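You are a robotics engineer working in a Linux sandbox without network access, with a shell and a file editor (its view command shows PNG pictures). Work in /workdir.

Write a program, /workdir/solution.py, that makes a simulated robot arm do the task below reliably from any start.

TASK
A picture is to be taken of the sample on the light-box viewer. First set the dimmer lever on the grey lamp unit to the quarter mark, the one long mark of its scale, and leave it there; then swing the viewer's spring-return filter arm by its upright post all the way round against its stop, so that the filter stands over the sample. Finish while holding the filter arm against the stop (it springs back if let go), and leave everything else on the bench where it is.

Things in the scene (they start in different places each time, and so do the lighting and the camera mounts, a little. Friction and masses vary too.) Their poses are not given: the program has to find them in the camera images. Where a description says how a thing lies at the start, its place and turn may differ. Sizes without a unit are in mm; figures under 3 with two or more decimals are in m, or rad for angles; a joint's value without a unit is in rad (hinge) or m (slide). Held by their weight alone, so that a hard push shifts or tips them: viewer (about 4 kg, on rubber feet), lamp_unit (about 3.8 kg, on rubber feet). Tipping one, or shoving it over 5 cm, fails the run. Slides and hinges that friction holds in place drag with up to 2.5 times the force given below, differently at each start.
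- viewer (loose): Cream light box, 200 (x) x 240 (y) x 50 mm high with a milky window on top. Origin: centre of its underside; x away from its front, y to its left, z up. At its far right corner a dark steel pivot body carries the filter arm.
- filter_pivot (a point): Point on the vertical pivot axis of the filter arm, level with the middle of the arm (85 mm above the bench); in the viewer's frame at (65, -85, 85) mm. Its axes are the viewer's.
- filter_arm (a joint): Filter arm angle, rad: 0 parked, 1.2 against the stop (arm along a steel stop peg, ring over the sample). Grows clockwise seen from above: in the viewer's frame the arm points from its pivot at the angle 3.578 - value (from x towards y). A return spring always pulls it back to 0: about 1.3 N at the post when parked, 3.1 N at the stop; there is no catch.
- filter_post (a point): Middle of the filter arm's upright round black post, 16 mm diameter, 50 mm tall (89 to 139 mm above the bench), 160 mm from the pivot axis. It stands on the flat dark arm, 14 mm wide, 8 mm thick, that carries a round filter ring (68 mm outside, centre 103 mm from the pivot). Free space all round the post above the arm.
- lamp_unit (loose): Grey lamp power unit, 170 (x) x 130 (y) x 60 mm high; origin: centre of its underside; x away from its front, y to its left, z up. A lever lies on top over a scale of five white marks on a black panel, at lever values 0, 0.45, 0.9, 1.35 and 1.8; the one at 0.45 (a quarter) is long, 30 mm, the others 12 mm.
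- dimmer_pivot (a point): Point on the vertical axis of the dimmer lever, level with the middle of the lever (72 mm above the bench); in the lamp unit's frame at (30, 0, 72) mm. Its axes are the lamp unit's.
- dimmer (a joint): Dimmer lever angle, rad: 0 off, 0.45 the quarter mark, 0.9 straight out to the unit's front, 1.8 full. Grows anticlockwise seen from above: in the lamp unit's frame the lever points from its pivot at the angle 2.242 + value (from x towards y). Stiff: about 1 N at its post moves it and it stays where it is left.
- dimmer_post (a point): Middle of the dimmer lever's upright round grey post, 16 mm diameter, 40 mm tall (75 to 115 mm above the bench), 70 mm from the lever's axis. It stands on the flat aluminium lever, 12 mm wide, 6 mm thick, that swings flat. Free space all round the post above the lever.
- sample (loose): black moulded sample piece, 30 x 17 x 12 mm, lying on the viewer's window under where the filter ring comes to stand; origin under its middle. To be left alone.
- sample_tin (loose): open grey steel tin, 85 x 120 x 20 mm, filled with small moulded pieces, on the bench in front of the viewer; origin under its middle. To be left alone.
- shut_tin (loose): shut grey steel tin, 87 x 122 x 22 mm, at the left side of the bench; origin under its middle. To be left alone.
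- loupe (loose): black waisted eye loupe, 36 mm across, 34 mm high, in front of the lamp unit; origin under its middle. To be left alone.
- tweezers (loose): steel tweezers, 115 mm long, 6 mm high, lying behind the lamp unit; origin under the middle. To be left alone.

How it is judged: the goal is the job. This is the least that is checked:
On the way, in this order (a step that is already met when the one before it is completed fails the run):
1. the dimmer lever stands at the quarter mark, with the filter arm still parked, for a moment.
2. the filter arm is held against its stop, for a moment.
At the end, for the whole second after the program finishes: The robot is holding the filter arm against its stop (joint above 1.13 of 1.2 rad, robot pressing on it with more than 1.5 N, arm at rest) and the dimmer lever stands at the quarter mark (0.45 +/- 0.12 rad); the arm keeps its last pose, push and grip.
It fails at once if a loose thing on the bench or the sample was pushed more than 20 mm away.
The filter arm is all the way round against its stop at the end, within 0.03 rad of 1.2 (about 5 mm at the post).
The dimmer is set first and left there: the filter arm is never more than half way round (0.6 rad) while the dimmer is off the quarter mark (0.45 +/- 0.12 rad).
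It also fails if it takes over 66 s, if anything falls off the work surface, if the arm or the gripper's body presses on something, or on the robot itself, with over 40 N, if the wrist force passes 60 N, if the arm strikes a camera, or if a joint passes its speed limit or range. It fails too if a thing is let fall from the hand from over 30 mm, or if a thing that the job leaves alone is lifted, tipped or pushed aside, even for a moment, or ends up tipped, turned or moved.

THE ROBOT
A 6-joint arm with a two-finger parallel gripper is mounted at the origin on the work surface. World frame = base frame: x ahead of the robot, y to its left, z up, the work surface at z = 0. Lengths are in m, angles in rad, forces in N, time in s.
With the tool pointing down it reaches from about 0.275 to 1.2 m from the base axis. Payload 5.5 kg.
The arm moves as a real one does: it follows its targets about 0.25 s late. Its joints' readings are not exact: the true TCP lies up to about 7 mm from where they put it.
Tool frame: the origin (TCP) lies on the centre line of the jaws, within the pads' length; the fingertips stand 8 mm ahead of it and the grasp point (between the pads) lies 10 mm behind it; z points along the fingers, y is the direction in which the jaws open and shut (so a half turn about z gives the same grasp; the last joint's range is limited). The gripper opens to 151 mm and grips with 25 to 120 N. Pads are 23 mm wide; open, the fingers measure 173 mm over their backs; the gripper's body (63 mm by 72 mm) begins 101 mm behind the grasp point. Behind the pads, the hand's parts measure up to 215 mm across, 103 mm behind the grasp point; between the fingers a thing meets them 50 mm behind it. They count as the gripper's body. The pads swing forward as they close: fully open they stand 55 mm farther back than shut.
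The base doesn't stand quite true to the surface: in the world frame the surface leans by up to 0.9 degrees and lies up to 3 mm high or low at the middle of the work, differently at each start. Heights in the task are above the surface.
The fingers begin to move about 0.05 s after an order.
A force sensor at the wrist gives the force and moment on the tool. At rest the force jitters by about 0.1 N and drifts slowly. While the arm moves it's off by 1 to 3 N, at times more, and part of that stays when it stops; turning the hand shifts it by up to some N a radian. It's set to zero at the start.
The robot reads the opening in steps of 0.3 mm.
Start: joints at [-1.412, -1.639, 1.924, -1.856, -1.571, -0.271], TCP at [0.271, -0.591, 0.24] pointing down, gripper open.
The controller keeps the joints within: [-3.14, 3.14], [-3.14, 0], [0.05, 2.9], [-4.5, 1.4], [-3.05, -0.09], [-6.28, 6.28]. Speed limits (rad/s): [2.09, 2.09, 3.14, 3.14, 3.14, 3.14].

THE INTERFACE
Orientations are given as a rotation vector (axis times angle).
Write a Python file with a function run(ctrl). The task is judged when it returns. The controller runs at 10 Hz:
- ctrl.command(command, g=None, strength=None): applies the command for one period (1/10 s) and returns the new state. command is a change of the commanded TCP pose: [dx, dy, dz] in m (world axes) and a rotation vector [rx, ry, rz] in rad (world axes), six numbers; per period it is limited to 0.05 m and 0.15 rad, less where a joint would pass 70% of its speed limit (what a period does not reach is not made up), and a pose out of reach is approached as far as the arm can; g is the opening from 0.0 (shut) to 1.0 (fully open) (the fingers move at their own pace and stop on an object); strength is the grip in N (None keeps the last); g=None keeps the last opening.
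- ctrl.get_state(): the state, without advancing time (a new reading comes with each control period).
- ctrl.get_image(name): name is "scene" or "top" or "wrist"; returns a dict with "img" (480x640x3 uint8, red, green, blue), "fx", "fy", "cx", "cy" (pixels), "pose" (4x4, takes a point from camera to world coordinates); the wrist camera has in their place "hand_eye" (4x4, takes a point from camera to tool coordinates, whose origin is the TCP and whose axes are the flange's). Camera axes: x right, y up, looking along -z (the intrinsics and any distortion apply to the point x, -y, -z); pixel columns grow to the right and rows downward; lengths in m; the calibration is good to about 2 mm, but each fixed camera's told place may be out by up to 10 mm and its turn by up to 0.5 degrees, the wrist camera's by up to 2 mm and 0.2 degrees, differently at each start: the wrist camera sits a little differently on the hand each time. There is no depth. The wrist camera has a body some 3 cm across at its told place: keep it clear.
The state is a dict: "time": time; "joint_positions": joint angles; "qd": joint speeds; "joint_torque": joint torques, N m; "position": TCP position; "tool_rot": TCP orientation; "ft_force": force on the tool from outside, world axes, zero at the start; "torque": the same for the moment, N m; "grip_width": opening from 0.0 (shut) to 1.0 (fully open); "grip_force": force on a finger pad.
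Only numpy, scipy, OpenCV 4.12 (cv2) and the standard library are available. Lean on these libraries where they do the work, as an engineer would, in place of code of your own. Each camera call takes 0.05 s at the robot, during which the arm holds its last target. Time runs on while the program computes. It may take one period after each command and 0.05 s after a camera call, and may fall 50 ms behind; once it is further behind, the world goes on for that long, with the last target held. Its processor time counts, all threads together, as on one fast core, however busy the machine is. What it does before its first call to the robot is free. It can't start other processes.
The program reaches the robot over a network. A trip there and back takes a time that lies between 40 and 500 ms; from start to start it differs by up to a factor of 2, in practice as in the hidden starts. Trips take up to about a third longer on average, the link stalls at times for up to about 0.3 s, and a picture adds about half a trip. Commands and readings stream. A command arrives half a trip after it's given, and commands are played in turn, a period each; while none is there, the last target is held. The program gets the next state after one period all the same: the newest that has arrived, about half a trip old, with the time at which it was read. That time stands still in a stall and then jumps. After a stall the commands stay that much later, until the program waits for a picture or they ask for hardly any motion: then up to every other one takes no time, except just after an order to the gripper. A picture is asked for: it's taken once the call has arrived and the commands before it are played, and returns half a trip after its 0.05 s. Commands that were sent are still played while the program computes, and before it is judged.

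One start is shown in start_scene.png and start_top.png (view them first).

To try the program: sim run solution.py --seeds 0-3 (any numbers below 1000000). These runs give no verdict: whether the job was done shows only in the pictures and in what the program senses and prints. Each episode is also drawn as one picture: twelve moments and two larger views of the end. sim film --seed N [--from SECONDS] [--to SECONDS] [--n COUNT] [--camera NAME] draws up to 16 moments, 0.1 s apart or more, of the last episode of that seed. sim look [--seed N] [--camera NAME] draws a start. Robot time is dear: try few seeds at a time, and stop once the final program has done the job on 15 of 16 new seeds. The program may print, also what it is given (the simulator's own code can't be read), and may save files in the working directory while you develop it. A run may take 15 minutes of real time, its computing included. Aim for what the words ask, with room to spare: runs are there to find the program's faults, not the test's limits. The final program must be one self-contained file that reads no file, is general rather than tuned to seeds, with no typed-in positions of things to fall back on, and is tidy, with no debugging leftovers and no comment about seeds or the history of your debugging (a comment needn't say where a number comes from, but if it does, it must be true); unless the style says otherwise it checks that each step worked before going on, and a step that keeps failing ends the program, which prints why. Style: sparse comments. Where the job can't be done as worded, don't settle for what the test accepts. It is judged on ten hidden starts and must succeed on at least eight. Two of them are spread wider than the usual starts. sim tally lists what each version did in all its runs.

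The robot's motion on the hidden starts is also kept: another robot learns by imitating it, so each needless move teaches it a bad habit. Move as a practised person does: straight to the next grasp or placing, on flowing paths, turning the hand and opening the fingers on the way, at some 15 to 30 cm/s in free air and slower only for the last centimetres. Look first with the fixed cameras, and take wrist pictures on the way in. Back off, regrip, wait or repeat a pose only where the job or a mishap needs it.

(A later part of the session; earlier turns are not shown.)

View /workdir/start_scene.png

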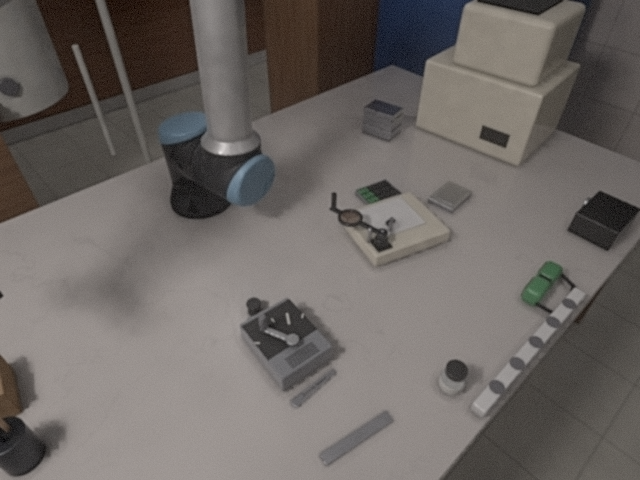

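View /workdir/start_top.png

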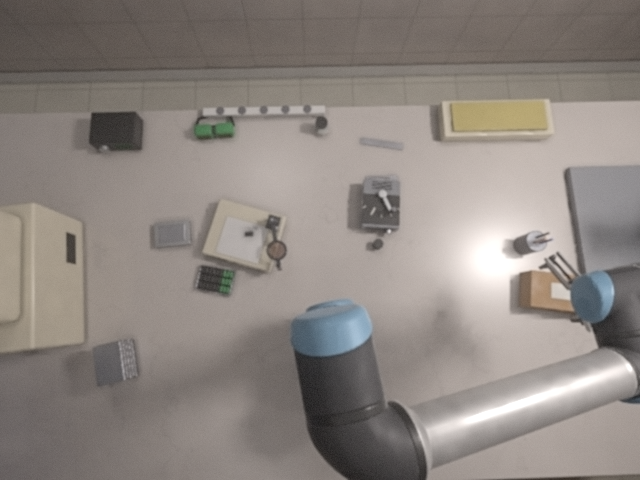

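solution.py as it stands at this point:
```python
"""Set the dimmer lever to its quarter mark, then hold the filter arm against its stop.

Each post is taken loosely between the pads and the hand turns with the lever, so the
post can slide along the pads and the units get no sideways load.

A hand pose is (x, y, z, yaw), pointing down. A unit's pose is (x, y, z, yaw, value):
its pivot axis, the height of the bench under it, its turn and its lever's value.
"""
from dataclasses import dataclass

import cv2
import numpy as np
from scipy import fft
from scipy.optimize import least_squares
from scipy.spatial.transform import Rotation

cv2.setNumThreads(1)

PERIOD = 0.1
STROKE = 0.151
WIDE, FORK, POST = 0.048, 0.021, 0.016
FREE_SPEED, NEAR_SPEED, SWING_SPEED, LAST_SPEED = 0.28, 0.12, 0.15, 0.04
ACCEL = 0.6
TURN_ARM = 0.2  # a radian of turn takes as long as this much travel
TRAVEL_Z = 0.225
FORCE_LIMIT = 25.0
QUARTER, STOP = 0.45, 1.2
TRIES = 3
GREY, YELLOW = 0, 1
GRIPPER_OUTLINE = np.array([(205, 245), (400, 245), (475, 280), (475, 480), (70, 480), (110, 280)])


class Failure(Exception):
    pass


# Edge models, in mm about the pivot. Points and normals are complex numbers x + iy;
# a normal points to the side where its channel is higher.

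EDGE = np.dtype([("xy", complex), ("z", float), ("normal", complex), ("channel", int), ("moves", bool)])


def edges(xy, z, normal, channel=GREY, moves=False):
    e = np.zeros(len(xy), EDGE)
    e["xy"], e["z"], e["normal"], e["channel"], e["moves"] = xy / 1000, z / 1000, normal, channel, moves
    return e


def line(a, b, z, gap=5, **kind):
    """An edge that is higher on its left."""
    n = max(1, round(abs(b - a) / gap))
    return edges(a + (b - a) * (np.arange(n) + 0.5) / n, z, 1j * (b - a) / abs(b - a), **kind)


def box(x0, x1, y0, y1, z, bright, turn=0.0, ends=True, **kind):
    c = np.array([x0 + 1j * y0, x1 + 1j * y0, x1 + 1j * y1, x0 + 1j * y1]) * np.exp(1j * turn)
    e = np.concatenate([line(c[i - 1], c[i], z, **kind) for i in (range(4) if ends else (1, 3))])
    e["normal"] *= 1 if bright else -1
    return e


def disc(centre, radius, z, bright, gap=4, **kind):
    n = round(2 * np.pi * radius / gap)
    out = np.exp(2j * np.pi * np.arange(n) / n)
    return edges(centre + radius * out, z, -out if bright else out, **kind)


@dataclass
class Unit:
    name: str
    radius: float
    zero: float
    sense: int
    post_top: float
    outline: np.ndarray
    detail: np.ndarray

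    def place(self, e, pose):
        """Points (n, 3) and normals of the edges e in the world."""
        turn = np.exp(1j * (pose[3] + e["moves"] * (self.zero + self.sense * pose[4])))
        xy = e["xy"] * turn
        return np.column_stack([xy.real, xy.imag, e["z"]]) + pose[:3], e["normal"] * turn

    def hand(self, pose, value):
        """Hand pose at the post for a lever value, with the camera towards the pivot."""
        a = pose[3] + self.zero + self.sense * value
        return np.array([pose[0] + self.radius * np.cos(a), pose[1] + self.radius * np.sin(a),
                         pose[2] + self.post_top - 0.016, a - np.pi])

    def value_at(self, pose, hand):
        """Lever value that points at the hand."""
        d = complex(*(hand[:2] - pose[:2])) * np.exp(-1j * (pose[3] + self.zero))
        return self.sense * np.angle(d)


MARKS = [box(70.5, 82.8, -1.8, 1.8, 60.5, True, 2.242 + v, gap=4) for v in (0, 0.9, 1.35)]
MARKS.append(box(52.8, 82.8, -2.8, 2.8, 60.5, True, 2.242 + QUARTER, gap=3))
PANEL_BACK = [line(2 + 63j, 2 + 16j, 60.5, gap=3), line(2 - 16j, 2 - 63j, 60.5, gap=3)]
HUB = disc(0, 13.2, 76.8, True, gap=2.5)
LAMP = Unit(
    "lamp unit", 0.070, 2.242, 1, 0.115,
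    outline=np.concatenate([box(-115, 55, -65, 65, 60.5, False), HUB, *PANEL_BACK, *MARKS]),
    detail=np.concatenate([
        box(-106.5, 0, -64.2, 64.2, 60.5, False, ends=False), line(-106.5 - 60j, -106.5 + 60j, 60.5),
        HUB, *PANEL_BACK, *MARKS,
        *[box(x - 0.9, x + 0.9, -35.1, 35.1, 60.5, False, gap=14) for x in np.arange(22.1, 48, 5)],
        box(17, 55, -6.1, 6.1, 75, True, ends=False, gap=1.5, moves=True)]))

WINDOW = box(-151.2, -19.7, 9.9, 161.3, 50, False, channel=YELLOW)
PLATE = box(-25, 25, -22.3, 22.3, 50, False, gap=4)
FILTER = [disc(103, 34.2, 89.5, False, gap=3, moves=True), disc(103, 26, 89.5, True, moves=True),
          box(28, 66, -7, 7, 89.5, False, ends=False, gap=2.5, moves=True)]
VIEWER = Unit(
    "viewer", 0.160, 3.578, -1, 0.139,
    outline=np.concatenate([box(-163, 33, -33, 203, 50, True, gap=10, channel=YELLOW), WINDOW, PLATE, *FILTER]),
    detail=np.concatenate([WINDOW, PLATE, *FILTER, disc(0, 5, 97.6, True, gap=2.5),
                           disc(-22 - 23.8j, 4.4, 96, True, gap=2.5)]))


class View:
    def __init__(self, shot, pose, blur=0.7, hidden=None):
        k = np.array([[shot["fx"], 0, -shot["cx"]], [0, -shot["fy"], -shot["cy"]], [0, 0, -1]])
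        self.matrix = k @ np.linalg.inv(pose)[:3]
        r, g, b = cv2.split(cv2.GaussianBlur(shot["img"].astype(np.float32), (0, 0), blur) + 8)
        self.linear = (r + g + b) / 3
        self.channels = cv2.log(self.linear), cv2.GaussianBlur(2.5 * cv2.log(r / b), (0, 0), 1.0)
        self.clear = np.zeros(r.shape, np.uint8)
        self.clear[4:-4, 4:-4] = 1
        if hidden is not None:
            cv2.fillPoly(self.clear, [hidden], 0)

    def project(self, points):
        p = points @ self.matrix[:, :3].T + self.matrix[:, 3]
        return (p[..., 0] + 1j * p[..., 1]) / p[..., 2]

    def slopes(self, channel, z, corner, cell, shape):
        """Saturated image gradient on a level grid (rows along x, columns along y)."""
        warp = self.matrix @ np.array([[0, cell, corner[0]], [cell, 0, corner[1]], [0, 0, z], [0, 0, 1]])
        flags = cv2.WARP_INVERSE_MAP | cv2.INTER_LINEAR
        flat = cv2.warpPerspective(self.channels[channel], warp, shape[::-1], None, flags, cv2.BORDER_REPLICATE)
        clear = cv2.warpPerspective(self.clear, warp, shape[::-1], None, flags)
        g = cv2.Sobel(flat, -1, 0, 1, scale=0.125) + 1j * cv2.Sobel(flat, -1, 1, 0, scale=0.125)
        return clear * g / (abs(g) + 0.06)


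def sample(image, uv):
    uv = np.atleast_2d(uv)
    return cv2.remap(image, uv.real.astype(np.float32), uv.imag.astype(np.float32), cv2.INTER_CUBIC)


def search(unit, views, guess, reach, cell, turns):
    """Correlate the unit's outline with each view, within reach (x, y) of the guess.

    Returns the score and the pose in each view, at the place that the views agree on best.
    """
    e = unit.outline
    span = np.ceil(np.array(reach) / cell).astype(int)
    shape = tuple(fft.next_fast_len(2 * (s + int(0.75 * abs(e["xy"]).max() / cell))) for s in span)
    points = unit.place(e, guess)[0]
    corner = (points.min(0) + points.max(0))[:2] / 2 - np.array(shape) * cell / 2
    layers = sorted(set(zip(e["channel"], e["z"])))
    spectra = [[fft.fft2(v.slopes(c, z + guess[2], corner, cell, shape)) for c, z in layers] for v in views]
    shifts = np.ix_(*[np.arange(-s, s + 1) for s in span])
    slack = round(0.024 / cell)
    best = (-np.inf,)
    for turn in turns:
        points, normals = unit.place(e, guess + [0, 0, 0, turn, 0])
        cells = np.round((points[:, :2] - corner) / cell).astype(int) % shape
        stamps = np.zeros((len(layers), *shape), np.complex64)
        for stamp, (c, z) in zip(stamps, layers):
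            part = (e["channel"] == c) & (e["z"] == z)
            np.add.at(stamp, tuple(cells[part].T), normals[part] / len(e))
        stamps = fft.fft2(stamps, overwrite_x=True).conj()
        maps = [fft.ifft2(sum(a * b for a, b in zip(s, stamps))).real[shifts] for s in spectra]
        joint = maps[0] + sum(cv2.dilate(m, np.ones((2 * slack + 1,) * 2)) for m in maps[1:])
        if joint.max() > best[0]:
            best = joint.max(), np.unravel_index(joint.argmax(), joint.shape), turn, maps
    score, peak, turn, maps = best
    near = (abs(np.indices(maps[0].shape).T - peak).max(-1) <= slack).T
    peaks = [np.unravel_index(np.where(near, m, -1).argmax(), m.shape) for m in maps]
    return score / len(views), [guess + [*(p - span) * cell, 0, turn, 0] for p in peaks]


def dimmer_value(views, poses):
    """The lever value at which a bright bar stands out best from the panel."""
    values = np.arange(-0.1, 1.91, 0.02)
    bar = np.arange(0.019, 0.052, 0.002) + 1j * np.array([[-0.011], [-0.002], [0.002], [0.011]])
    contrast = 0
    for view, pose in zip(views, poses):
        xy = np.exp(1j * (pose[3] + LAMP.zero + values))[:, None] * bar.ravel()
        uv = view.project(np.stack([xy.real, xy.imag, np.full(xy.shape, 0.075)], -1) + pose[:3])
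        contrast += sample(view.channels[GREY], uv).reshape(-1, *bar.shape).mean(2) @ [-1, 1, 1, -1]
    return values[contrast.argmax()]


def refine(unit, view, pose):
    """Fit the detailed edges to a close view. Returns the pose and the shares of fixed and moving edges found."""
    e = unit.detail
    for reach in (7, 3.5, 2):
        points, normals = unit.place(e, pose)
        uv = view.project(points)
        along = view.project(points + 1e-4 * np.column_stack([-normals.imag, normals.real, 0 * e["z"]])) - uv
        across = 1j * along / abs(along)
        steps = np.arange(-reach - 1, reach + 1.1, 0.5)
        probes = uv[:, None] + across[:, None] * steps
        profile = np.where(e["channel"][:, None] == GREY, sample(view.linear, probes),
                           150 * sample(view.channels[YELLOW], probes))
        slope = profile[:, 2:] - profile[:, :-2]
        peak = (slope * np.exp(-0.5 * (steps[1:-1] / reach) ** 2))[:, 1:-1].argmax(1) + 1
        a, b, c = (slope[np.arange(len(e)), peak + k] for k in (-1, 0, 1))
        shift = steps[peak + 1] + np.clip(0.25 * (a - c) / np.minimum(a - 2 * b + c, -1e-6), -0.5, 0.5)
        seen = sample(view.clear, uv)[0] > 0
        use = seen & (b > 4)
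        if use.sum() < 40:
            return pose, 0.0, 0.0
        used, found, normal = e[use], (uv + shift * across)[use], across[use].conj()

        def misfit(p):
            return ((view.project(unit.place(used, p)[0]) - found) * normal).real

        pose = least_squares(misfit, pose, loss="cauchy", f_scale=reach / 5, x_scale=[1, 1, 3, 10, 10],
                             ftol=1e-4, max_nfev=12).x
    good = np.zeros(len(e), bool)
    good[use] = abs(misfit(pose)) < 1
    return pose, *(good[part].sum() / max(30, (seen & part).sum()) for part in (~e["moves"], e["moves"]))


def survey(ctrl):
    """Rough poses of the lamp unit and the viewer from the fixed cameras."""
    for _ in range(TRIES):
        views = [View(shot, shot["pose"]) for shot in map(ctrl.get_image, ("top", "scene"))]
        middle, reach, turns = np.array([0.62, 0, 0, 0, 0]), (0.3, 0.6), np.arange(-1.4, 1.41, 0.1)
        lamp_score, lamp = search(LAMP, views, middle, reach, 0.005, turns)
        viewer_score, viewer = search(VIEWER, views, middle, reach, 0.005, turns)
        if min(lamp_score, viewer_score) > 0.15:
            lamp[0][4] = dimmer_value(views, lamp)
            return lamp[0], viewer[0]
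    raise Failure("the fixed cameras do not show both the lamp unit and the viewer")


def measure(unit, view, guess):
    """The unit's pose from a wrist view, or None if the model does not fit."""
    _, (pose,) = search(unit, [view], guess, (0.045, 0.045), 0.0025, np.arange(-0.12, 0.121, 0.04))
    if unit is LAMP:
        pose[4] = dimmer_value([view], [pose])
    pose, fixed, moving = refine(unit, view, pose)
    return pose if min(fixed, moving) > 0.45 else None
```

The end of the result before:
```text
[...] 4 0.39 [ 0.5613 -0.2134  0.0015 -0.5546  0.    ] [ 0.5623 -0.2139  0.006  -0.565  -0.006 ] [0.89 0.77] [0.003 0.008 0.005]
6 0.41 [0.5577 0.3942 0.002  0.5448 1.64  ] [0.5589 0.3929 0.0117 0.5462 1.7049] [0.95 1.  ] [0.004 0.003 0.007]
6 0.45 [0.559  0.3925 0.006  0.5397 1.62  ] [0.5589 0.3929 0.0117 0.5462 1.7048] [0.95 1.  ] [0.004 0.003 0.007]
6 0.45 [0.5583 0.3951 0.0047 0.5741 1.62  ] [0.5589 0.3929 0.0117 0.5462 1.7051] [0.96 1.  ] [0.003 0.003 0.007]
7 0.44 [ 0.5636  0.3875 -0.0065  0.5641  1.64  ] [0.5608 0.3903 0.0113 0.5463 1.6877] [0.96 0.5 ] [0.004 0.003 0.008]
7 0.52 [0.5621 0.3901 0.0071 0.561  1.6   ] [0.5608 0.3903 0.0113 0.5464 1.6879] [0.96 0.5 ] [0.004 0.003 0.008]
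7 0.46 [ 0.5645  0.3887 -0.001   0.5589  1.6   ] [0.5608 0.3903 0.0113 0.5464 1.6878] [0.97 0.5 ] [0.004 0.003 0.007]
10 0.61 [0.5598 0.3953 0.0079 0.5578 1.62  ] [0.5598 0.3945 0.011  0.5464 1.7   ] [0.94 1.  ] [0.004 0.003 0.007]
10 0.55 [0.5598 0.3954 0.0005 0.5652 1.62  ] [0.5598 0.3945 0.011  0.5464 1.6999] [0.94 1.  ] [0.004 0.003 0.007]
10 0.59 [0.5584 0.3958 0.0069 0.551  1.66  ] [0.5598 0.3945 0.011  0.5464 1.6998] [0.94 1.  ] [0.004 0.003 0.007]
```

```bash
cd /workdir; sed -i 's/\[\[-0.011\], \[-0.002\], \[0.002\], \[0.011\]\]/[[-0.0085], [-0.0035], [0.0035], [0.0085]]/' solution.py
cat >> solution.py <<'E'


def rounded(*corners, radius=0.08):
    """A dense path through hand poses, its corners rounded off."""
    u = np.linspace(0, 1, 30)[:, None]
    path = [corners[0]]
    for a, b, c in zip(corners, corners[1:], corners[2:]):
        before, after = (b + (p - b) * min(0.5, radius / max(np.linalg.norm((p - b)[:3]), 1e-6)) for p in (a, c))
        path.extend((1 - u) ** 2 * before + 2 * u * (1 - u) * b + u ** 2 * after)
    return np.array([*path, corners[-1]])


def raised(hand, height):
    return hand + [0, 0, height, 0]


class Arm:
    def __init__(self, ctrl):
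        self.ctrl = ctrl
        self.times, self.poses = [], []
        self.quickest_picture = np.inf
        self.record(ctrl.get_state())
        self.target = self.poses[-1]
        self.speed = 0.0

    def record(self, state):
        self.state = state
        if not self.times or state["time"] > self.times[-1]:
            axes = Rotation.from_rotvec(state["tool_rot"]).as_matrix()
            self.times.append(state["time"])
            self.poses.append(np.append(state["position"], np.arctan2(axes[1, 0], axes[0, 0])))

    def step(self, target, opening=None):
        dx, dy, dz, turn = target - self.target
        self.target = target
        self.record(self.ctrl.command([dx, dy, dz, 0, 0, turn], None if opening is None else opening / STROKE, 25))
        if np.linalg.norm(self.state["ft_force"]) > FORCE_LIMIT:
            self.ctrl.command([*np.subtract(self.poses[-4], target)[:3], 0, 0, 0])
            raise Failure("the hand ran into something")

    def follow(self, path, speed, end_speed=0.0, opening=None):
        """Run along a path that starts at the present target."""
        lengths = np.linalg.norm(np.diff(path, axis=0) * [1, 1, 1, TURN_ARM], axis=1)
        along = np.append(0, np.cumsum(lengths + 1e-9))
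        s = np.linspace(0, along[-1], 400)
        v = np.sqrt(np.minimum(self.speed ** 2 + 2 * ACCEL * s, end_speed ** 2 + 2 * ACCEL * (s[-1] - s)))
        v = np.minimum(v, np.sqrt(np.maximum(speed ** 2, self.speed ** 2 - 2 * ACCEL * s)))
        t = np.append(0, np.cumsum(2 * np.diff(s) / (v[1:] + v[:-1])))
        for tick in np.linspace(0, t[-1], int(np.ceil(t[-1] / PERIOD)) + 1)[1:]:
            self.step(np.array([np.interp(np.interp(tick, t, s), along, axis) for axis in path.T]), opening)
            opening = None
        self.speed = end_speed

    def set_opening(self, opening):
        for k in range(15):
            self.step(self.target, opening if k == 0 else None)
            if abs(self.state["grip_width"] * STROKE - opening) < 0.008:
                return
        raise Failure("the fingers do not reach their opening")

    def picture(self):
        """A wrist view and the hand's pose when it was taken."""
        asked = self.state["time"]
        shot = self.ctrl.get_image("wrist")
        self.record(self.ctrl.get_state())
        # The call lasts one and a half network trips plus 0.05 s; the picture is taken one trip in.
        taken = asked + max(0, self.state["time"] - asked - 0.05) / 1.5
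        hand = np.array([np.interp(taken, self.times, axis) for axis in np.transpose(self.poses)])
        tool = np.eye(4)
        tool[:3, :3] = Rotation.from_euler("xz", [np.pi, hand[3]]).as_matrix()
        tool[:3, 3] = hand[:3]
        return View(shot, tool @ shot["hand_eye"], hidden=GRIPPER_OUTLINE), hand

    def look(self, unit, guess):
        for _ in range(TRIES):
            view, hand = self.picture()
            pose = measure(unit, view, guess)
            print(unit.name, round(self.state["time"], 2), pose, hand)
            if pose is not None:
                return pose, hand
        raise Failure(f"the wrist camera does not make out the {unit.name}")


def take_post(arm, unit, guess, goal):
    """Go to the lever's post, looking on the way down, and close the fork round it."""
    start, above = arm.target, raised(unit.hand(guess, guess[4]), 0.06)
    high = [np.array([*p[:2], max(p[2], TRAVEL_Z), p[3]]) for p in (start, above)]
    arm.follow(rounded(start, *high, above), FREE_SPEED, NEAR_SPEED, WIDE)
    pose, _ = arm.look(unit, guess)
    lead = np.sign(goal - pose[4]) * 0.0015 / unit.radius
    grasp = unit.hand(pose, pose[4] + lead)
    arm.follow(rounded(arm.target, raised(grasp, 0.03), grasp), NEAR_SPEED)
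    arm.set_opening(FORK)
    return pose


def turn(arm, unit, pose, value, speed, end_speed=0.0):
    """Carry the hand round the pivot until it stands at the given lever value."""
    values = np.linspace(unit.value_at(pose, arm.target), value, 60)
    path = np.array([unit.hand(pose, v) for v in values])
    arm.follow(path + np.linspace(1, 0, len(path))[:, None] * (arm.target - path[0]), speed, end_speed)


def run(ctrl):
    np.set_printoptions(suppress=True, precision=4)
    lamp, viewer = survey(ctrl)
    print(lamp, viewer)
    arm = Arm(ctrl)
    pose = take_post(arm, LAMP, lamp, QUARTER)
    turn(arm, LAMP, pose, QUARTER + 0.12, 0.25, 0.1)
    seen, hand = arm.look(LAMP, pose)
    off = seen[4] - LAMP.value_at(pose, hand)
    print(off)
    turn(arm, LAMP, pose, QUARTER - off, 0.1)
    for _ in range(3):
        arm.step(arm.target)
    seen, hand = arm.look(LAMP, pose)
    pose = take_post(arm, VIEWER, viewer, STOP)
    turn(arm, VIEWER, pose, STOP - 0.06, 0.25, 0.08)
    guess = pose.copy(); guess[4] = VIEWER.value_at(pose, arm.poses[-1]) + 0.08
    seen, hand = arm.look(VIEWER, guess)
    off = seen[4] - VIEWER.value_at(pose, hand)
    print(off)
    v = STOP - off - 0.015
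    turn(arm, VIEWER, pose, v, 0.08)
    for _ in range(6):
        arm.step(arm.target)
    seen, hand = arm.look(VIEWER, seen + [0, 0, 0, 0, 0.1])
    f0 = arm.state["ft_force"]
    for k in range(40):
        v += 0.0002 / 0.16
        arm.step(VIEWER.hand(pose, v))
        a = arm.target[3]
        f = arm.state["ft_force"]
        print(round((v + off - STOP) * 160, 2), round((VIEWER.value_at(pose, arm.poses[-1]) + off - STOP) * 160, 2),
              round(f[:2] @ [np.sin(a), -np.cos(a)], 2), f.round(1), round(arm.state["grip_force"], 2), round(arm.state["grip_width"] * 151, 1))
        if np.linalg.norm(f - f0) > 11:
            break
    for _ in range(10):
        arm.step(arm.target)
        print(arm.state["ft_force"].round(1), arm.state["grip_force"])
    arm.look(VIEWER, seen)
E
cat > mkdev.py <<'E'
src=open('solution.py').read()
open('dev.py','w').write(src+'''

_run=run
class Rec:
    def __init__(s,c): s.c=c; s.log=[]
    def command(s,*a,**k):
        r=s.c.command(*a,**k); s.log.append(('cmd',a,r)); return r
    def get_state(s):
        r=s.c.get_state(); s.log.append(('state',None,r)); return r
    def get_image(s,n):
        r=s.c.get_image(n); s.log.append(('img',n,r)); return r
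def run(ctrl):
    import pickle,hashlib
    r=Rec(ctrl)
    try: _run(r)
    finally:
        key=hashlib.md5(r.log[[l[0] for l in r.log].index('img')][2]['pose'].tobytes()).hexdigest()[:6]
        print('log',key); pickle.dump(r.log,open('data/r_%s.pkl'%key,'wb'))
''')
E
python3 mkdev.py; sim run dev.py --seeds 1
```

```text
seed 1: ran (17.47 s, 0.08 s of it while the program computed)
  peaks (forces smoothed over 0.04 s; joint_speed as a share of its limit): {'wrist_N': 15.82, 'joint_speed': 0.38}
  printed:
    [ 0.62 -0.17  0.   -0.5   1.04] [ 0.705  0.06   0.    -0.1    0.   ]
    lamp unit 2.94 [ 0.625  -0.1843  0.0048 -0.5439  1.0179] [ 0.5468 -0.1599  0.1972 -0.3835]
    lamp unit 4.78 [ 0.6274 -0.183   0.0049 -0.5371  0.7795] [ 0.5718 -0.1396  0.1038 -0.7015]
    0.035134460922459976
    lamp unit 5.71 [ 0.6282 -0.1832  0.0053 -0.5405  0.4703] [ 0.5883 -0.1248  0.1038 -1.0199]
    viewer 7.74 [ 0.7144  0.0433  0.0032 -0.1889 -0.0023] [ 0.5575 -0.0042  0.2101  0.2173]
    viewer 10.38 [ 0.7169  0.0467  0.0031 -0.1716  0.9724] [ 0.5967  0.1492  0.126  -0.7355]
    -0.007913980207667759
    viewer 11.41 [ 0.7172  0.0468  0.0029 -0.1788  1.174 ] [ 0.6205  0.1726  0.1261 -0.9449]
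    -2.2 -2.74 2.53 [-0.3 -3.9 -0.7] 1.45 21.0
    -2.0 -2.67 2.68 [-0.6 -3.8 -0.7] 1.45 21.0
    -1.8 -2.58 2.66 [-0.4 -4.  -0.8] 1.45 21.0
    -1.6 -2.43 2.68 [-0.6 -3.8 -0.9] 1.45 21.0
    -1.4 -2.27 2.69 [-0.6 -3.8 -0.6] 1.45 21.0
    -1.2 -2.06 2.67 [-0.3 -4.2 -0.7] 1.46 21.0
    -1.0 -1.87 2.8 [-0.5 -4.1 -0.9] 1.46 21.0
    -0.8 -1.67 2.66 [-0.5 -3.8 -0.5] 1.46 21.0
    -0.6 -1.49 2.66 [-0.5 -3.9 -0.6] 1.46 21.0
    -0.4 -1.29 2.98 [-0.8 -4.  -0.3] 1.46 21.0
    -0.2 -1.08 2.91 [-0.9 -3.8 -0. ] 1.46 21.0
    -0.0 -0.92 2.74 [-0.8 -3.6 -0.1] 1.46 21.0
    0.2 -0.71 2.89 [-0.9 -3.8  0.3] 1.47 21.0
    0.4 -0.5 2.85 [-1.  -3.5 -0.2] 1.47 21.0
    0.6 -0.3 2.66 [-0.7 -3.6 -0.3] 1.47 21.0
    0.8 -0.11 3.01 [-0.9 -3.9 -0. ] 1.47 21.0
    1.0 0.08 2.7 [-0.9 -3.4 -0. ] 1.47 21.0
    1.2 0.29 2.91 [-1.  -3.7  0.1] 1.47 21.0
    1.4 0.48 2.56 [-0.7 -3.4 -0.2] 1.47 21.0
    1.6 0.71 2.91 [-0.9 -3.8 -0.2] 1.48 21.0
    1.8 0.89 2.68 [-0.9 -3.4  0.1] 1.48 21.0
    2.0 1.08 2.66 [-0.7 -3.6 -0.2] 1.48 21.0
    2.2 1.3 2.71 [-0.9 -3.4 -0.3] 1.48 21.0
    2.4 1.49 2.53 [-0.7 -3.5 -0.5] 1.48 21.0
    2.6 1.67 3.15 [-1.3 -3.7 -0.2] 1.77 21.0
    2.8 1.81 3.93 [-1.9 -4.2  0.3] 2.16 21.0
    3.0 1.94 4.73 [-2.6 -4.6  1. ] 2.55 21.0
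    3.2 2.1 5.46 [-3.3 -4.9  1.6] 2.94 21.0
    3.4 2.23 6.21 [-3.9 -5.3  2. ] 3.33 21.0
    3.6 2.38 7.17 [-4.8 -5.7  2.3] 3.72 21.0
    3.8 2.54 7.85 [-5.5 -6.   2.7] 4.11 21.0
    4.0 2.67 8.64 [-6.1 -6.5  3.4] 4.51 21.0
    4.2 2.82 9.36 [-6.7 -6.9  3.9] 4.9 21.0
    4.4 2.97 10.22 [-7.3 -7.5  4.3] 5.3 21.0
    4.6 3.1 10.93 [-8.  -7.7  4.9] 5.66 21.0
    4.8 3.25 11.98 [-8.8 -8.5  5.7] 6.09 21.0
    [-9.5 -9.   6.1] 6.492919921875
    [-10.2  -9.3   6.4] 6.832462549209595
    [-10.4  -9.3   6.6] 7.0319728553295135
    [-10.   -8.9   6.6] 6.688834726810455
    [-8.4 -7.4  5.2] 5.704452395439148
    [-8.5 -7.6  5.3] 5.750219374895096
    [-8.7 -7.6  5.2] 5.763216912746429
    [-8.5 -7.5  5.3] 5.768796801567078
    [-8.6 -7.5  5.3] 5.7716672122478485
    [-8.6 -7.7  5.3] 5.7719264924526215
    viewer 16.14 [ 0.7179  0.047   0.0027 -0.1794  1.21  ] [ 0.626   0.1764  0.126  -0.9907]
    log ff2b05
seed 1 drawn, picture: /workdir/pics/film_6_1.png
1 run
```

View /workdir/pics/film_6_1.png

```bash
cd /workdir; cat > show.py <<'E'
import sys,pickle,numpy as np,cv2
from scipy.spatial.transform import Rotation as R
np.set_printoptions(suppress=True,precision=4,linewidth=200)
log=pickle.load(open('data/r_%s.pkl'%sys.argv[1],'rb'))
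ims=[l[2]['img'] for l in log if l[0]=='img' and l[1]=='wrist']
ims+=[ims[0]*0]*(-len(ims)%3)
cv2.imwrite('a.png',np.vstack([np.hstack(ims[i:i+3]) for i in range(0,len(ims),3)])[...,::-1])
if len(sys.argv)>2:
  p=None
  for k,a,s in log:
    if k=='img': print('  img',a);continue
    M=R.from_rotvec(s['tool_rot']).as_matrix()
    v=0 if p is None or s['time']<=p['time'] else np.linalg.norm(s['position']-p['position'])/(s['time']-p['time']);p=s
    if s['time']<float(sys.argv[2]): print(k[:3],'%.2f'%s['time'],s['position'],'%.2f v=%.3f'%(np.arctan2(M[1,0],M[0,0]),v),(M.T@s['ft_force']).round(1),'%.2f %.1f'%(s['grip_force'],s['grip_width']*151))
E
python3 show.py ff2b05 11.5
```

View /workdir/a.png

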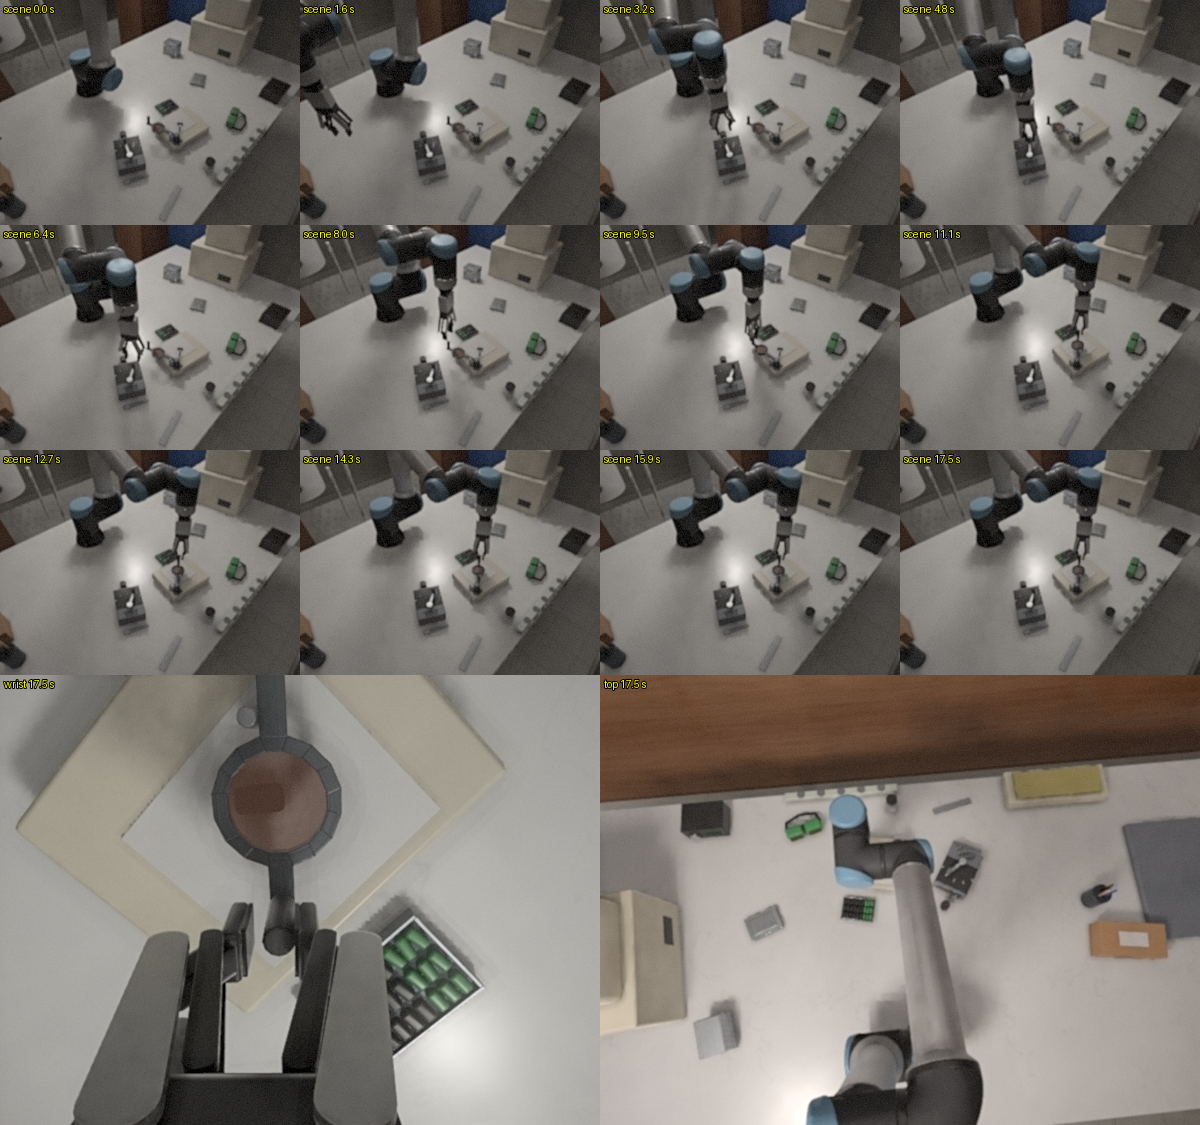

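```text
  img top
  img scene
sta 0.31 [ 0.2708 -0.5909  0.24  ] -1.14 v=0.000 [-0.1 -0.1  0. ] 0.00 150.9
cmd 0.41 [ 0.2708 -0.5909  0.24  ] -1.14 v=0.000 [-0.   0.  -0.1] 0.00 150.9
cmd 0.51 [ 0.271  -0.5906  0.24  ] -1.14 v=0.003 [-0.2  0.1 -0.4] 0.00 141.9
cmd 0.61 [ 0.2721 -0.589   0.2399] -1.14 v=0.019 [0.1 0.2 0.4] 0.00 128.5
cmd 0.71 [ 0.2749 -0.5846  0.2398] -1.13 v=0.052 [0.3 0.7 1.3] 0.00 111.5
cmd 0.81 [ 0.2801 -0.5766  0.2395] -1.12 v=0.096 [ 0.5  0.8 -0.2] 0.00 91.4
cmd 0.91 [ 0.2881 -0.5645  0.2392] -1.09 v=0.145 [-0.8  0.3  0.9] 0.00 74.0
cmd 1.01 [ 0.2986 -0.5483  0.2387] -1.07 v=0.193 [ 0.6  1.5 -0.7] 0.00 57.8
cmd 1.11 [ 0.311  -0.5294  0.2381] -1.03 v=0.226 [-0.8  0.9  0.8] 0.00 48.1
cmd 1.21 [ 0.3243 -0.5089  0.2375] -1.00 v=0.245 [-0.2 -0.3  1.3] 0.00 48.1
cmd 1.31 [ 0.3381 -0.4875  0.2368] -0.96 v=0.255 [-1.1  0.2 -1.9] 0.00 48.1
cmd 1.41 [ 0.3521 -0.4657  0.236 ] -0.92 v=0.259 [ 0.4 -1.3  0.3] 0.00 48.1
cmd 1.47 [ 0.3604 -0.4529  0.2357] -0.90 v=0.260 [-0.6 -1.4  1.3] 0.00 48.1
cmd 1.61 [ 0.3803 -0.4216  0.2345] -0.84 v=0.262 [-3.1 -1.3  1.6] 0.00 48.1
cmd 1.70 [ 0.3932 -0.4014  0.2338] -0.81 v=0.262 [-0.3  1.3  0.6] 0.00 48.1
cmd 1.81 [ 0.4085 -0.3774  0.2329] -0.77 v=0.263 [-1.7 -0.8 -1.3] 0.00 48.1
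cmd 1.91 [ 0.4226 -0.3552  0.2321] -0.73 v=0.263 [ 0.  -1.4 -1.3] 0.00 48.1
cmd 2.01 [ 0.4368 -0.3331  0.2314] -0.69 v=0.262 [ 0.1 -0.2  0.4] 0.00 48.1
cmd 2.11 [ 0.4509 -0.311   0.2306] -0.65 v=0.263 [-0.9 -0.3  0.3] 0.00 48.1
cmd 2.21 [ 0.4649 -0.2889  0.2299] -0.61 v=0.262 [-0.  -2.8  0.9] 0.00 48.1
cmd 2.31 [ 0.479  -0.2668  0.2291] -0.57 v=0.263 [ 1.1 -1.2 -1.2] 0.00 48.1
cmd 2.41 [ 0.4931 -0.2447  0.2284] -0.53 v=0.262 [ 0.6  0.2 -0.9] 0.00 48.1
cmd 2.51 [ 0.5072 -0.2226  0.2271] -0.49 v=0.262 [-1.  -1.5 -0.9] 0.00 48.1
cmd 2.61 [ 0.5212 -0.2007  0.2245] -0.45 v=0.261 [-0.4 -0.8 -2.3] 0.00 48.1
cmd 2.71 [ 0.5343 -0.1804  0.2181] -0.42 v=0.250 [ 1.2  0.1 -1.8] 0.00 48.1
cmd 2.81 [ 0.5441 -0.1647  0.2058] -0.39 v=0.222 [ 0.1 -1.5 -2.1] 0.00 48.1
  img wrist
sta 2.94 [ 0.5507 -0.1532  0.185 ] -0.37 v=0.185 [-0.4 -0.5 -0.1] 0.00 48.1
cmd 3.04 [ 0.5526 -0.1491  0.1727] -0.37 v=0.131 [ 0.2 -0.3  1.2] 0.00 48.1
cmd 3.14 [ 0.554  -0.1476  0.1646] -0.37 v=0.084 [-0.2 -1.  -0.2] 0.00 48.1
cmd 3.24 [ 0.5557 -0.148   0.1571] -0.38 v=0.077 [-0.2 -1.3  1.1] 0.00 48.1
cmd 3.34 [ 0.5576 -0.1496  0.1493] -0.40 v=0.082 [-0.9 -0.1  0.5] 0.00 48.1
cmd 3.44 [ 0.5593 -0.1512  0.1408] -0.42 v=0.089 [ 0.6 -0.2 -1.6] 0.00 48.1
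cmd 3.54 [ 0.5606 -0.1526  0.1315] -0.43 v=0.095 [-0.7 -0.   1.1] 0.00 48.1
cmd 3.64 [ 0.5613 -0.1534  0.1223] -0.44 v=0.092 [ 0.9 -0.5  1.6] 0.00 48.1
cmd 3.74 [ 0.5616 -0.1538  0.1146] -0.44 v=0.077 [ 0.7 -1.1  0.6] 0.00 48.1
cmd 3.84 [ 0.5617 -0.1539  0.1094] -0.44 v=0.052 [-0.4 -0.9  1. ] 0.00 34.9
cmd 3.94 [ 0.5617 -0.154   0.1065] -0.45 v=0.029 [-0.2 -0.3  0.8] 0.00 21.2
cmd 4.04 [ 0.5618 -0.1541  0.1051] -0.45 v=0.014 [-0.4 -0.5 -0.3] 0.17 21.0
cmd 4.14 [ 0.5619 -0.154   0.1044] -0.45 v=0.007 [-0.2 -0.1 -0.7] 0.37 21.0
cmd 4.24 [ 0.5622 -0.1536  0.1042] -0.46 v=0.005 [-0.2  1.  -0.9] 0.65 21.0
cmd 4.34 [ 0.5629 -0.1522  0.104 ] -0.48 v=0.016 [-0.4  1.3 -1.5] 0.68 21.0
cmd 4.44 [ 0.5644 -0.1497  0.1039] -0.52 v=0.029 [-0.5  1.8 -1.6] 0.72 21.0
cmd 4.54 [ 0.5667 -0.1461  0.1039] -0.58 v=0.043 [-0.2  0.9 -1.8] 0.77 21.0
cmd 4.64 [ 0.5699 -0.1418  0.1038] -0.66 v=0.053 [ 0.2  0.9 -1.2] 0.80 21.0
  img wrist
sta 4.78 [ 0.5745 -0.1366  0.1038] -0.76 v=0.052 [-0.5  1.  -1.1] 0.77 21.0
cmd 4.88 [ 0.5771 -0.1338  0.1038] -0.81 v=0.038 [ 0.6  0.5 -0.5] 0.65 21.0
cmd 4.97 [ 0.5789 -0.132   0.1038] -0.85 v=0.025 [1.2 1.4 0.1] 0.58 21.0
cmd 5.08 [ 0.5806 -0.1305  0.1038] -0.88 v=0.023 [0.3 1.2 0.6] 0.59 21.0
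cmd 5.17 [ 0.5825 -0.129   0.1038] -0.92 v=0.024 [1.  1.3 0.1] 0.58 21.0
cmd 5.28 [ 0.5845 -0.1275  0.1038] -0.95 v=0.025 [1.2 0.8 0.9] 0.58 21.0
cmd 5.38 [ 0.5862 -0.1263  0.1038] -0.98 v=0.021 [0.8 1.2 1.2] 0.57 21.0
cmd 5.47 [ 0.5875 -0.1254  0.1038] -1.00 v=0.015 [0.9 1.1 0.4] 0.56 21.0
cmd 5.58 [ 0.5881 -0.1249  0.1038] -1.02 v=0.008 [1.  0.6 0.4] 0.55 21.0
  img wrist
sta 5.71 [ 0.5885 -0.1247  0.1038] -1.02 v=0.004 [0.6 1.3 0.7] 0.54 21.0
cmd 5.81 [ 0.5887 -0.1246  0.1038] -1.03 v=0.002 [0.7 1.3 0.3] 0.54 21.0
cmd 5.91 [ 0.5887 -0.1244  0.1042] -1.03 v=0.004 [-0.7  0.1  0.3] 0.00 35.2
cmd 6.01 [ 0.5887 -0.1243  0.1062] -1.03 v=0.021 [-0.4  0.4  0.2] 0.00 47.8
cmd 6.11 [ 0.5887 -0.1243  0.1112] -1.03 v=0.050 [-1.  -0.6  1. ] 0.00 48.1
cmd 6.21 [ 0.5888 -0.1244  0.1204] -1.03 v=0.092 [-0.9 -0.1  0.4] 0.00 48.1
cmd 6.31 [ 0.589  -0.1244  0.1344] -1.03 v=0.140 [-0.  -0.2  1.8] 0.00 48.1
cmd 6.41 [ 0.5891 -0.1239  0.1529] -1.02 v=0.185 [-0.4 -1.3 -0.6] 0.00 48.1
cmd 6.51 [ 0.5887 -0.121   0.1729] -0.99 v=0.201 [ 1.3 -0.1 -0.1] 0.00 48.1
cmd 6.61 [ 0.5872 -0.115   0.1902] -0.93 v=0.184 [-0.1  0.3  0.5] 0.00 48.1
cmd 6.71 [ 0.5849 -0.1066  0.2033] -0.84 v=0.157 [ 0.9  3.  -2.7] 0.00 48.1
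cmd 6.81 [ 0.5821 -0.0967  0.2123] -0.74 v=0.137 [-0.6 -0.6  1.3] 0.00 48.1
cmd 6.91 [ 0.5792 -0.0859  0.2181] -0.63 v=0.126 [-0.8  0.4  0.6] 0.00 48.1
cmd 7.01 [ 0.5761 -0.0748  0.2215] -0.51 v=0.120 [-0.8  0.3  0.2] 0.00 48.1
cmd 7.11 [ 0.5731 -0.0634  0.2233] -0.40 v=0.119 [-1.3 -1.9 -0.9] 0.00 48.1
cmd 7.21 [ 0.57   -0.052   0.2239] -0.28 v=0.118 [-0.7 -0.2  1. ] 0.00 48.1
cmd 7.31 [ 0.567  -0.0406  0.2238] -0.16 v=0.118 [-0.6  0.9 -0.4] 0.00 48.1
cmd 7.41 [ 0.564  -0.0291  0.2228] -0.04 v=0.119 [-0.4  0.8 -0.6] 0.00 48.1
cmd 7.51 [ 0.561  -0.0178  0.2204] 0.08 v=0.119 [-0.   0.8 -1.3] 0.00 48.1
cmd 7.61 [ 0.5584 -0.0078  0.2155] 0.18 v=0.115 [-0.1 -1.   0.2] 0.00 48.1
  img wrist
sta 7.74 [0.5561 0.0008 0.2026] 0.27 v=0.118 [-0.3 -0.1 -2. ] 0.00 48.1
cmd 7.84 [0.5549 0.0041 0.1935] 0.30 v=0.097 [-0.2 -2.2 -0. ] 0.00 48.1
cmd 7.94 [0.5547 0.0056 0.187 ] 0.32 v=0.067 [ 0.7 -0.2 -1.3] 0.00 48.1
cmd 8.04 [0.5554 0.006  0.1802] 0.31 v=0.069 [-0.3 -1.2  0.1] 0.00 48.1
cmd 8.14 [0.5564 0.006  0.1724] 0.29 v=0.078 [ 0.7 -0.8 -0.9] 0.00 48.1
cmd 8.24 [0.5574 0.0057 0.1637] 0.27 v=0.088 [ 0.1 -1.4  0.4] 0.00 48.1
cmd 8.34 [0.5583 0.0054 0.1543] 0.26 v=0.094 [0.2 0.2 0.1] 0.00 48.1
cmd 8.44 [0.5587 0.0053 0.1448] 0.25 v=0.095 [ 0.2 -0.7  0.7] 0.00 48.1
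cmd 8.54 [0.5588 0.0052 0.1369] 0.25 v=0.079 [ 0.2 -1.2  1. ] 0.00 48.1
cmd 8.64 [0.5589 0.0052 0.1317] 0.24 v=0.052 [-0.  -0.9  0.3] 0.00 33.8
cmd 8.74 [0.5589 0.0051 0.129 ] 0.24 v=0.028 [ 0.2  1.  -0.8] 0.66 21.2
cmd 8.84 [0.5591 0.005  0.1276] 0.24 v=0.013 [ 0.3  0.8 -1.4] 0.61 21.0
cmd 8.94 [0.5591 0.0052 0.127 ] 0.24 v=0.007 [-0.1  0.7 -1.2] 0.65 21.0
cmd 9.04 [0.5588 0.0065 0.1267] 0.23 v=0.013 [ 0.3  1.4 -0.9] 0.67 21.0
cmd 9.14 [0.5582 0.0097 0.1265] 0.21 v=0.033 [-0.3  1.3 -1.9] 0.72 21.0
cmd 9.24 [0.5571 0.0158 0.1264] 0.17 v=0.062 [-0.   1.5 -1.6] 0.78 21.0
cmd 9.34 [0.5561 0.025  0.1263] 0.11 v=0.093 [-1.9  2.4 -0.8] 0.86 21.0
cmd 9.44 [0.5556 0.0369 0.1262] 0.04 v=0.119 [-1.9  1.4 -1.6] 0.93 21.0
cmd 9.54 [0.556  0.0503 0.1262] -0.05 v=0.134 [-2.   1.1 -0.8] 1.01 21.0
cmd 9.64 [0.5575 0.0645 0.1262] -0.14 v=0.143 [-2.5  2.5  0.2] 1.09 21.0
cmd 9.74 [0.5602 0.0789 0.1261] -0.23 v=0.146 [-1.3  2.2 -0.7] 1.16 21.0
cmd 9.84 [0.5643 0.0932 0.1261] -0.32 v=0.149 [-1.6  2.8 -0.8] 1.24 21.0
cmd 9.94 [0.5697 0.1071 0.1261] -0.42 v=0.149 [-2.3  2.5  1.6] 1.32 21.0
cmd 10.04 [0.5764 0.1205 0.1261] -0.51 v=0.150 [-0.9  1.9  0.1] 1.40 21.0
cmd 10.14 [0.5842 0.1331 0.1261] -0.61 v=0.148 [-0.7  2.7  0.1] 1.47 21.0
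cmd 10.24 [0.5925 0.1443 0.1261] -0.70 v=0.139 [-1.6  2.5  0.4] 1.50 21.0
  img wrist
sta 10.38 [0.6026 0.156  0.126 ] -0.79 v=0.116 [1.4 1.7 2.5] 1.46 21.0
cmd 10.47 [0.608  0.1615 0.1261] -0.84 v=0.077 [2.8 1.4 1.8] 1.41 21.0
cmd 10.57 [0.6114 0.1648 0.1262] -0.87 v=0.048 [2.3 2.4 1.6] 1.42 21.0
cmd 10.67 [0.614  0.1672 0.1261] -0.89 v=0.039 [2.2 2.9 0.8] 1.43 21.0
cmd 10.78 [0.6168 0.1695 0.1261] -0.91 v=0.033 [1.9 2.6 0.6] 1.44 21.0
cmd 10.88 [0.6186 0.171  0.1261] -0.93 v=0.023 [2.6 2.3 0.4] 1.44 21.0
cmd 10.97 [0.6196 0.1718 0.1261] -0.94 v=0.013 [2.5 2.3 0.2] 1.45 21.0
cmd 11.07 [0.6201 0.1722 0.1261] -0.94 v=0.007 [2.5 2.5 0.3] 1.45 21.0
cmd 11.18 [0.6204 0.1724 0.1261] -0.94 v=0.003 [2.7 2.5 0.6] 1.45 21.0
cmd 11.28 [0.6205 0.1725 0.1261] -0.94 v=0.002 [2.7 2.5 0.8] 1.45 21.0
  img wrist
sta 11.41 [0.6206 0.1726 0.1261] -0.95 v=0.001 [2.9 2.5 0.9] 1.45 21.0
  img wrist
```

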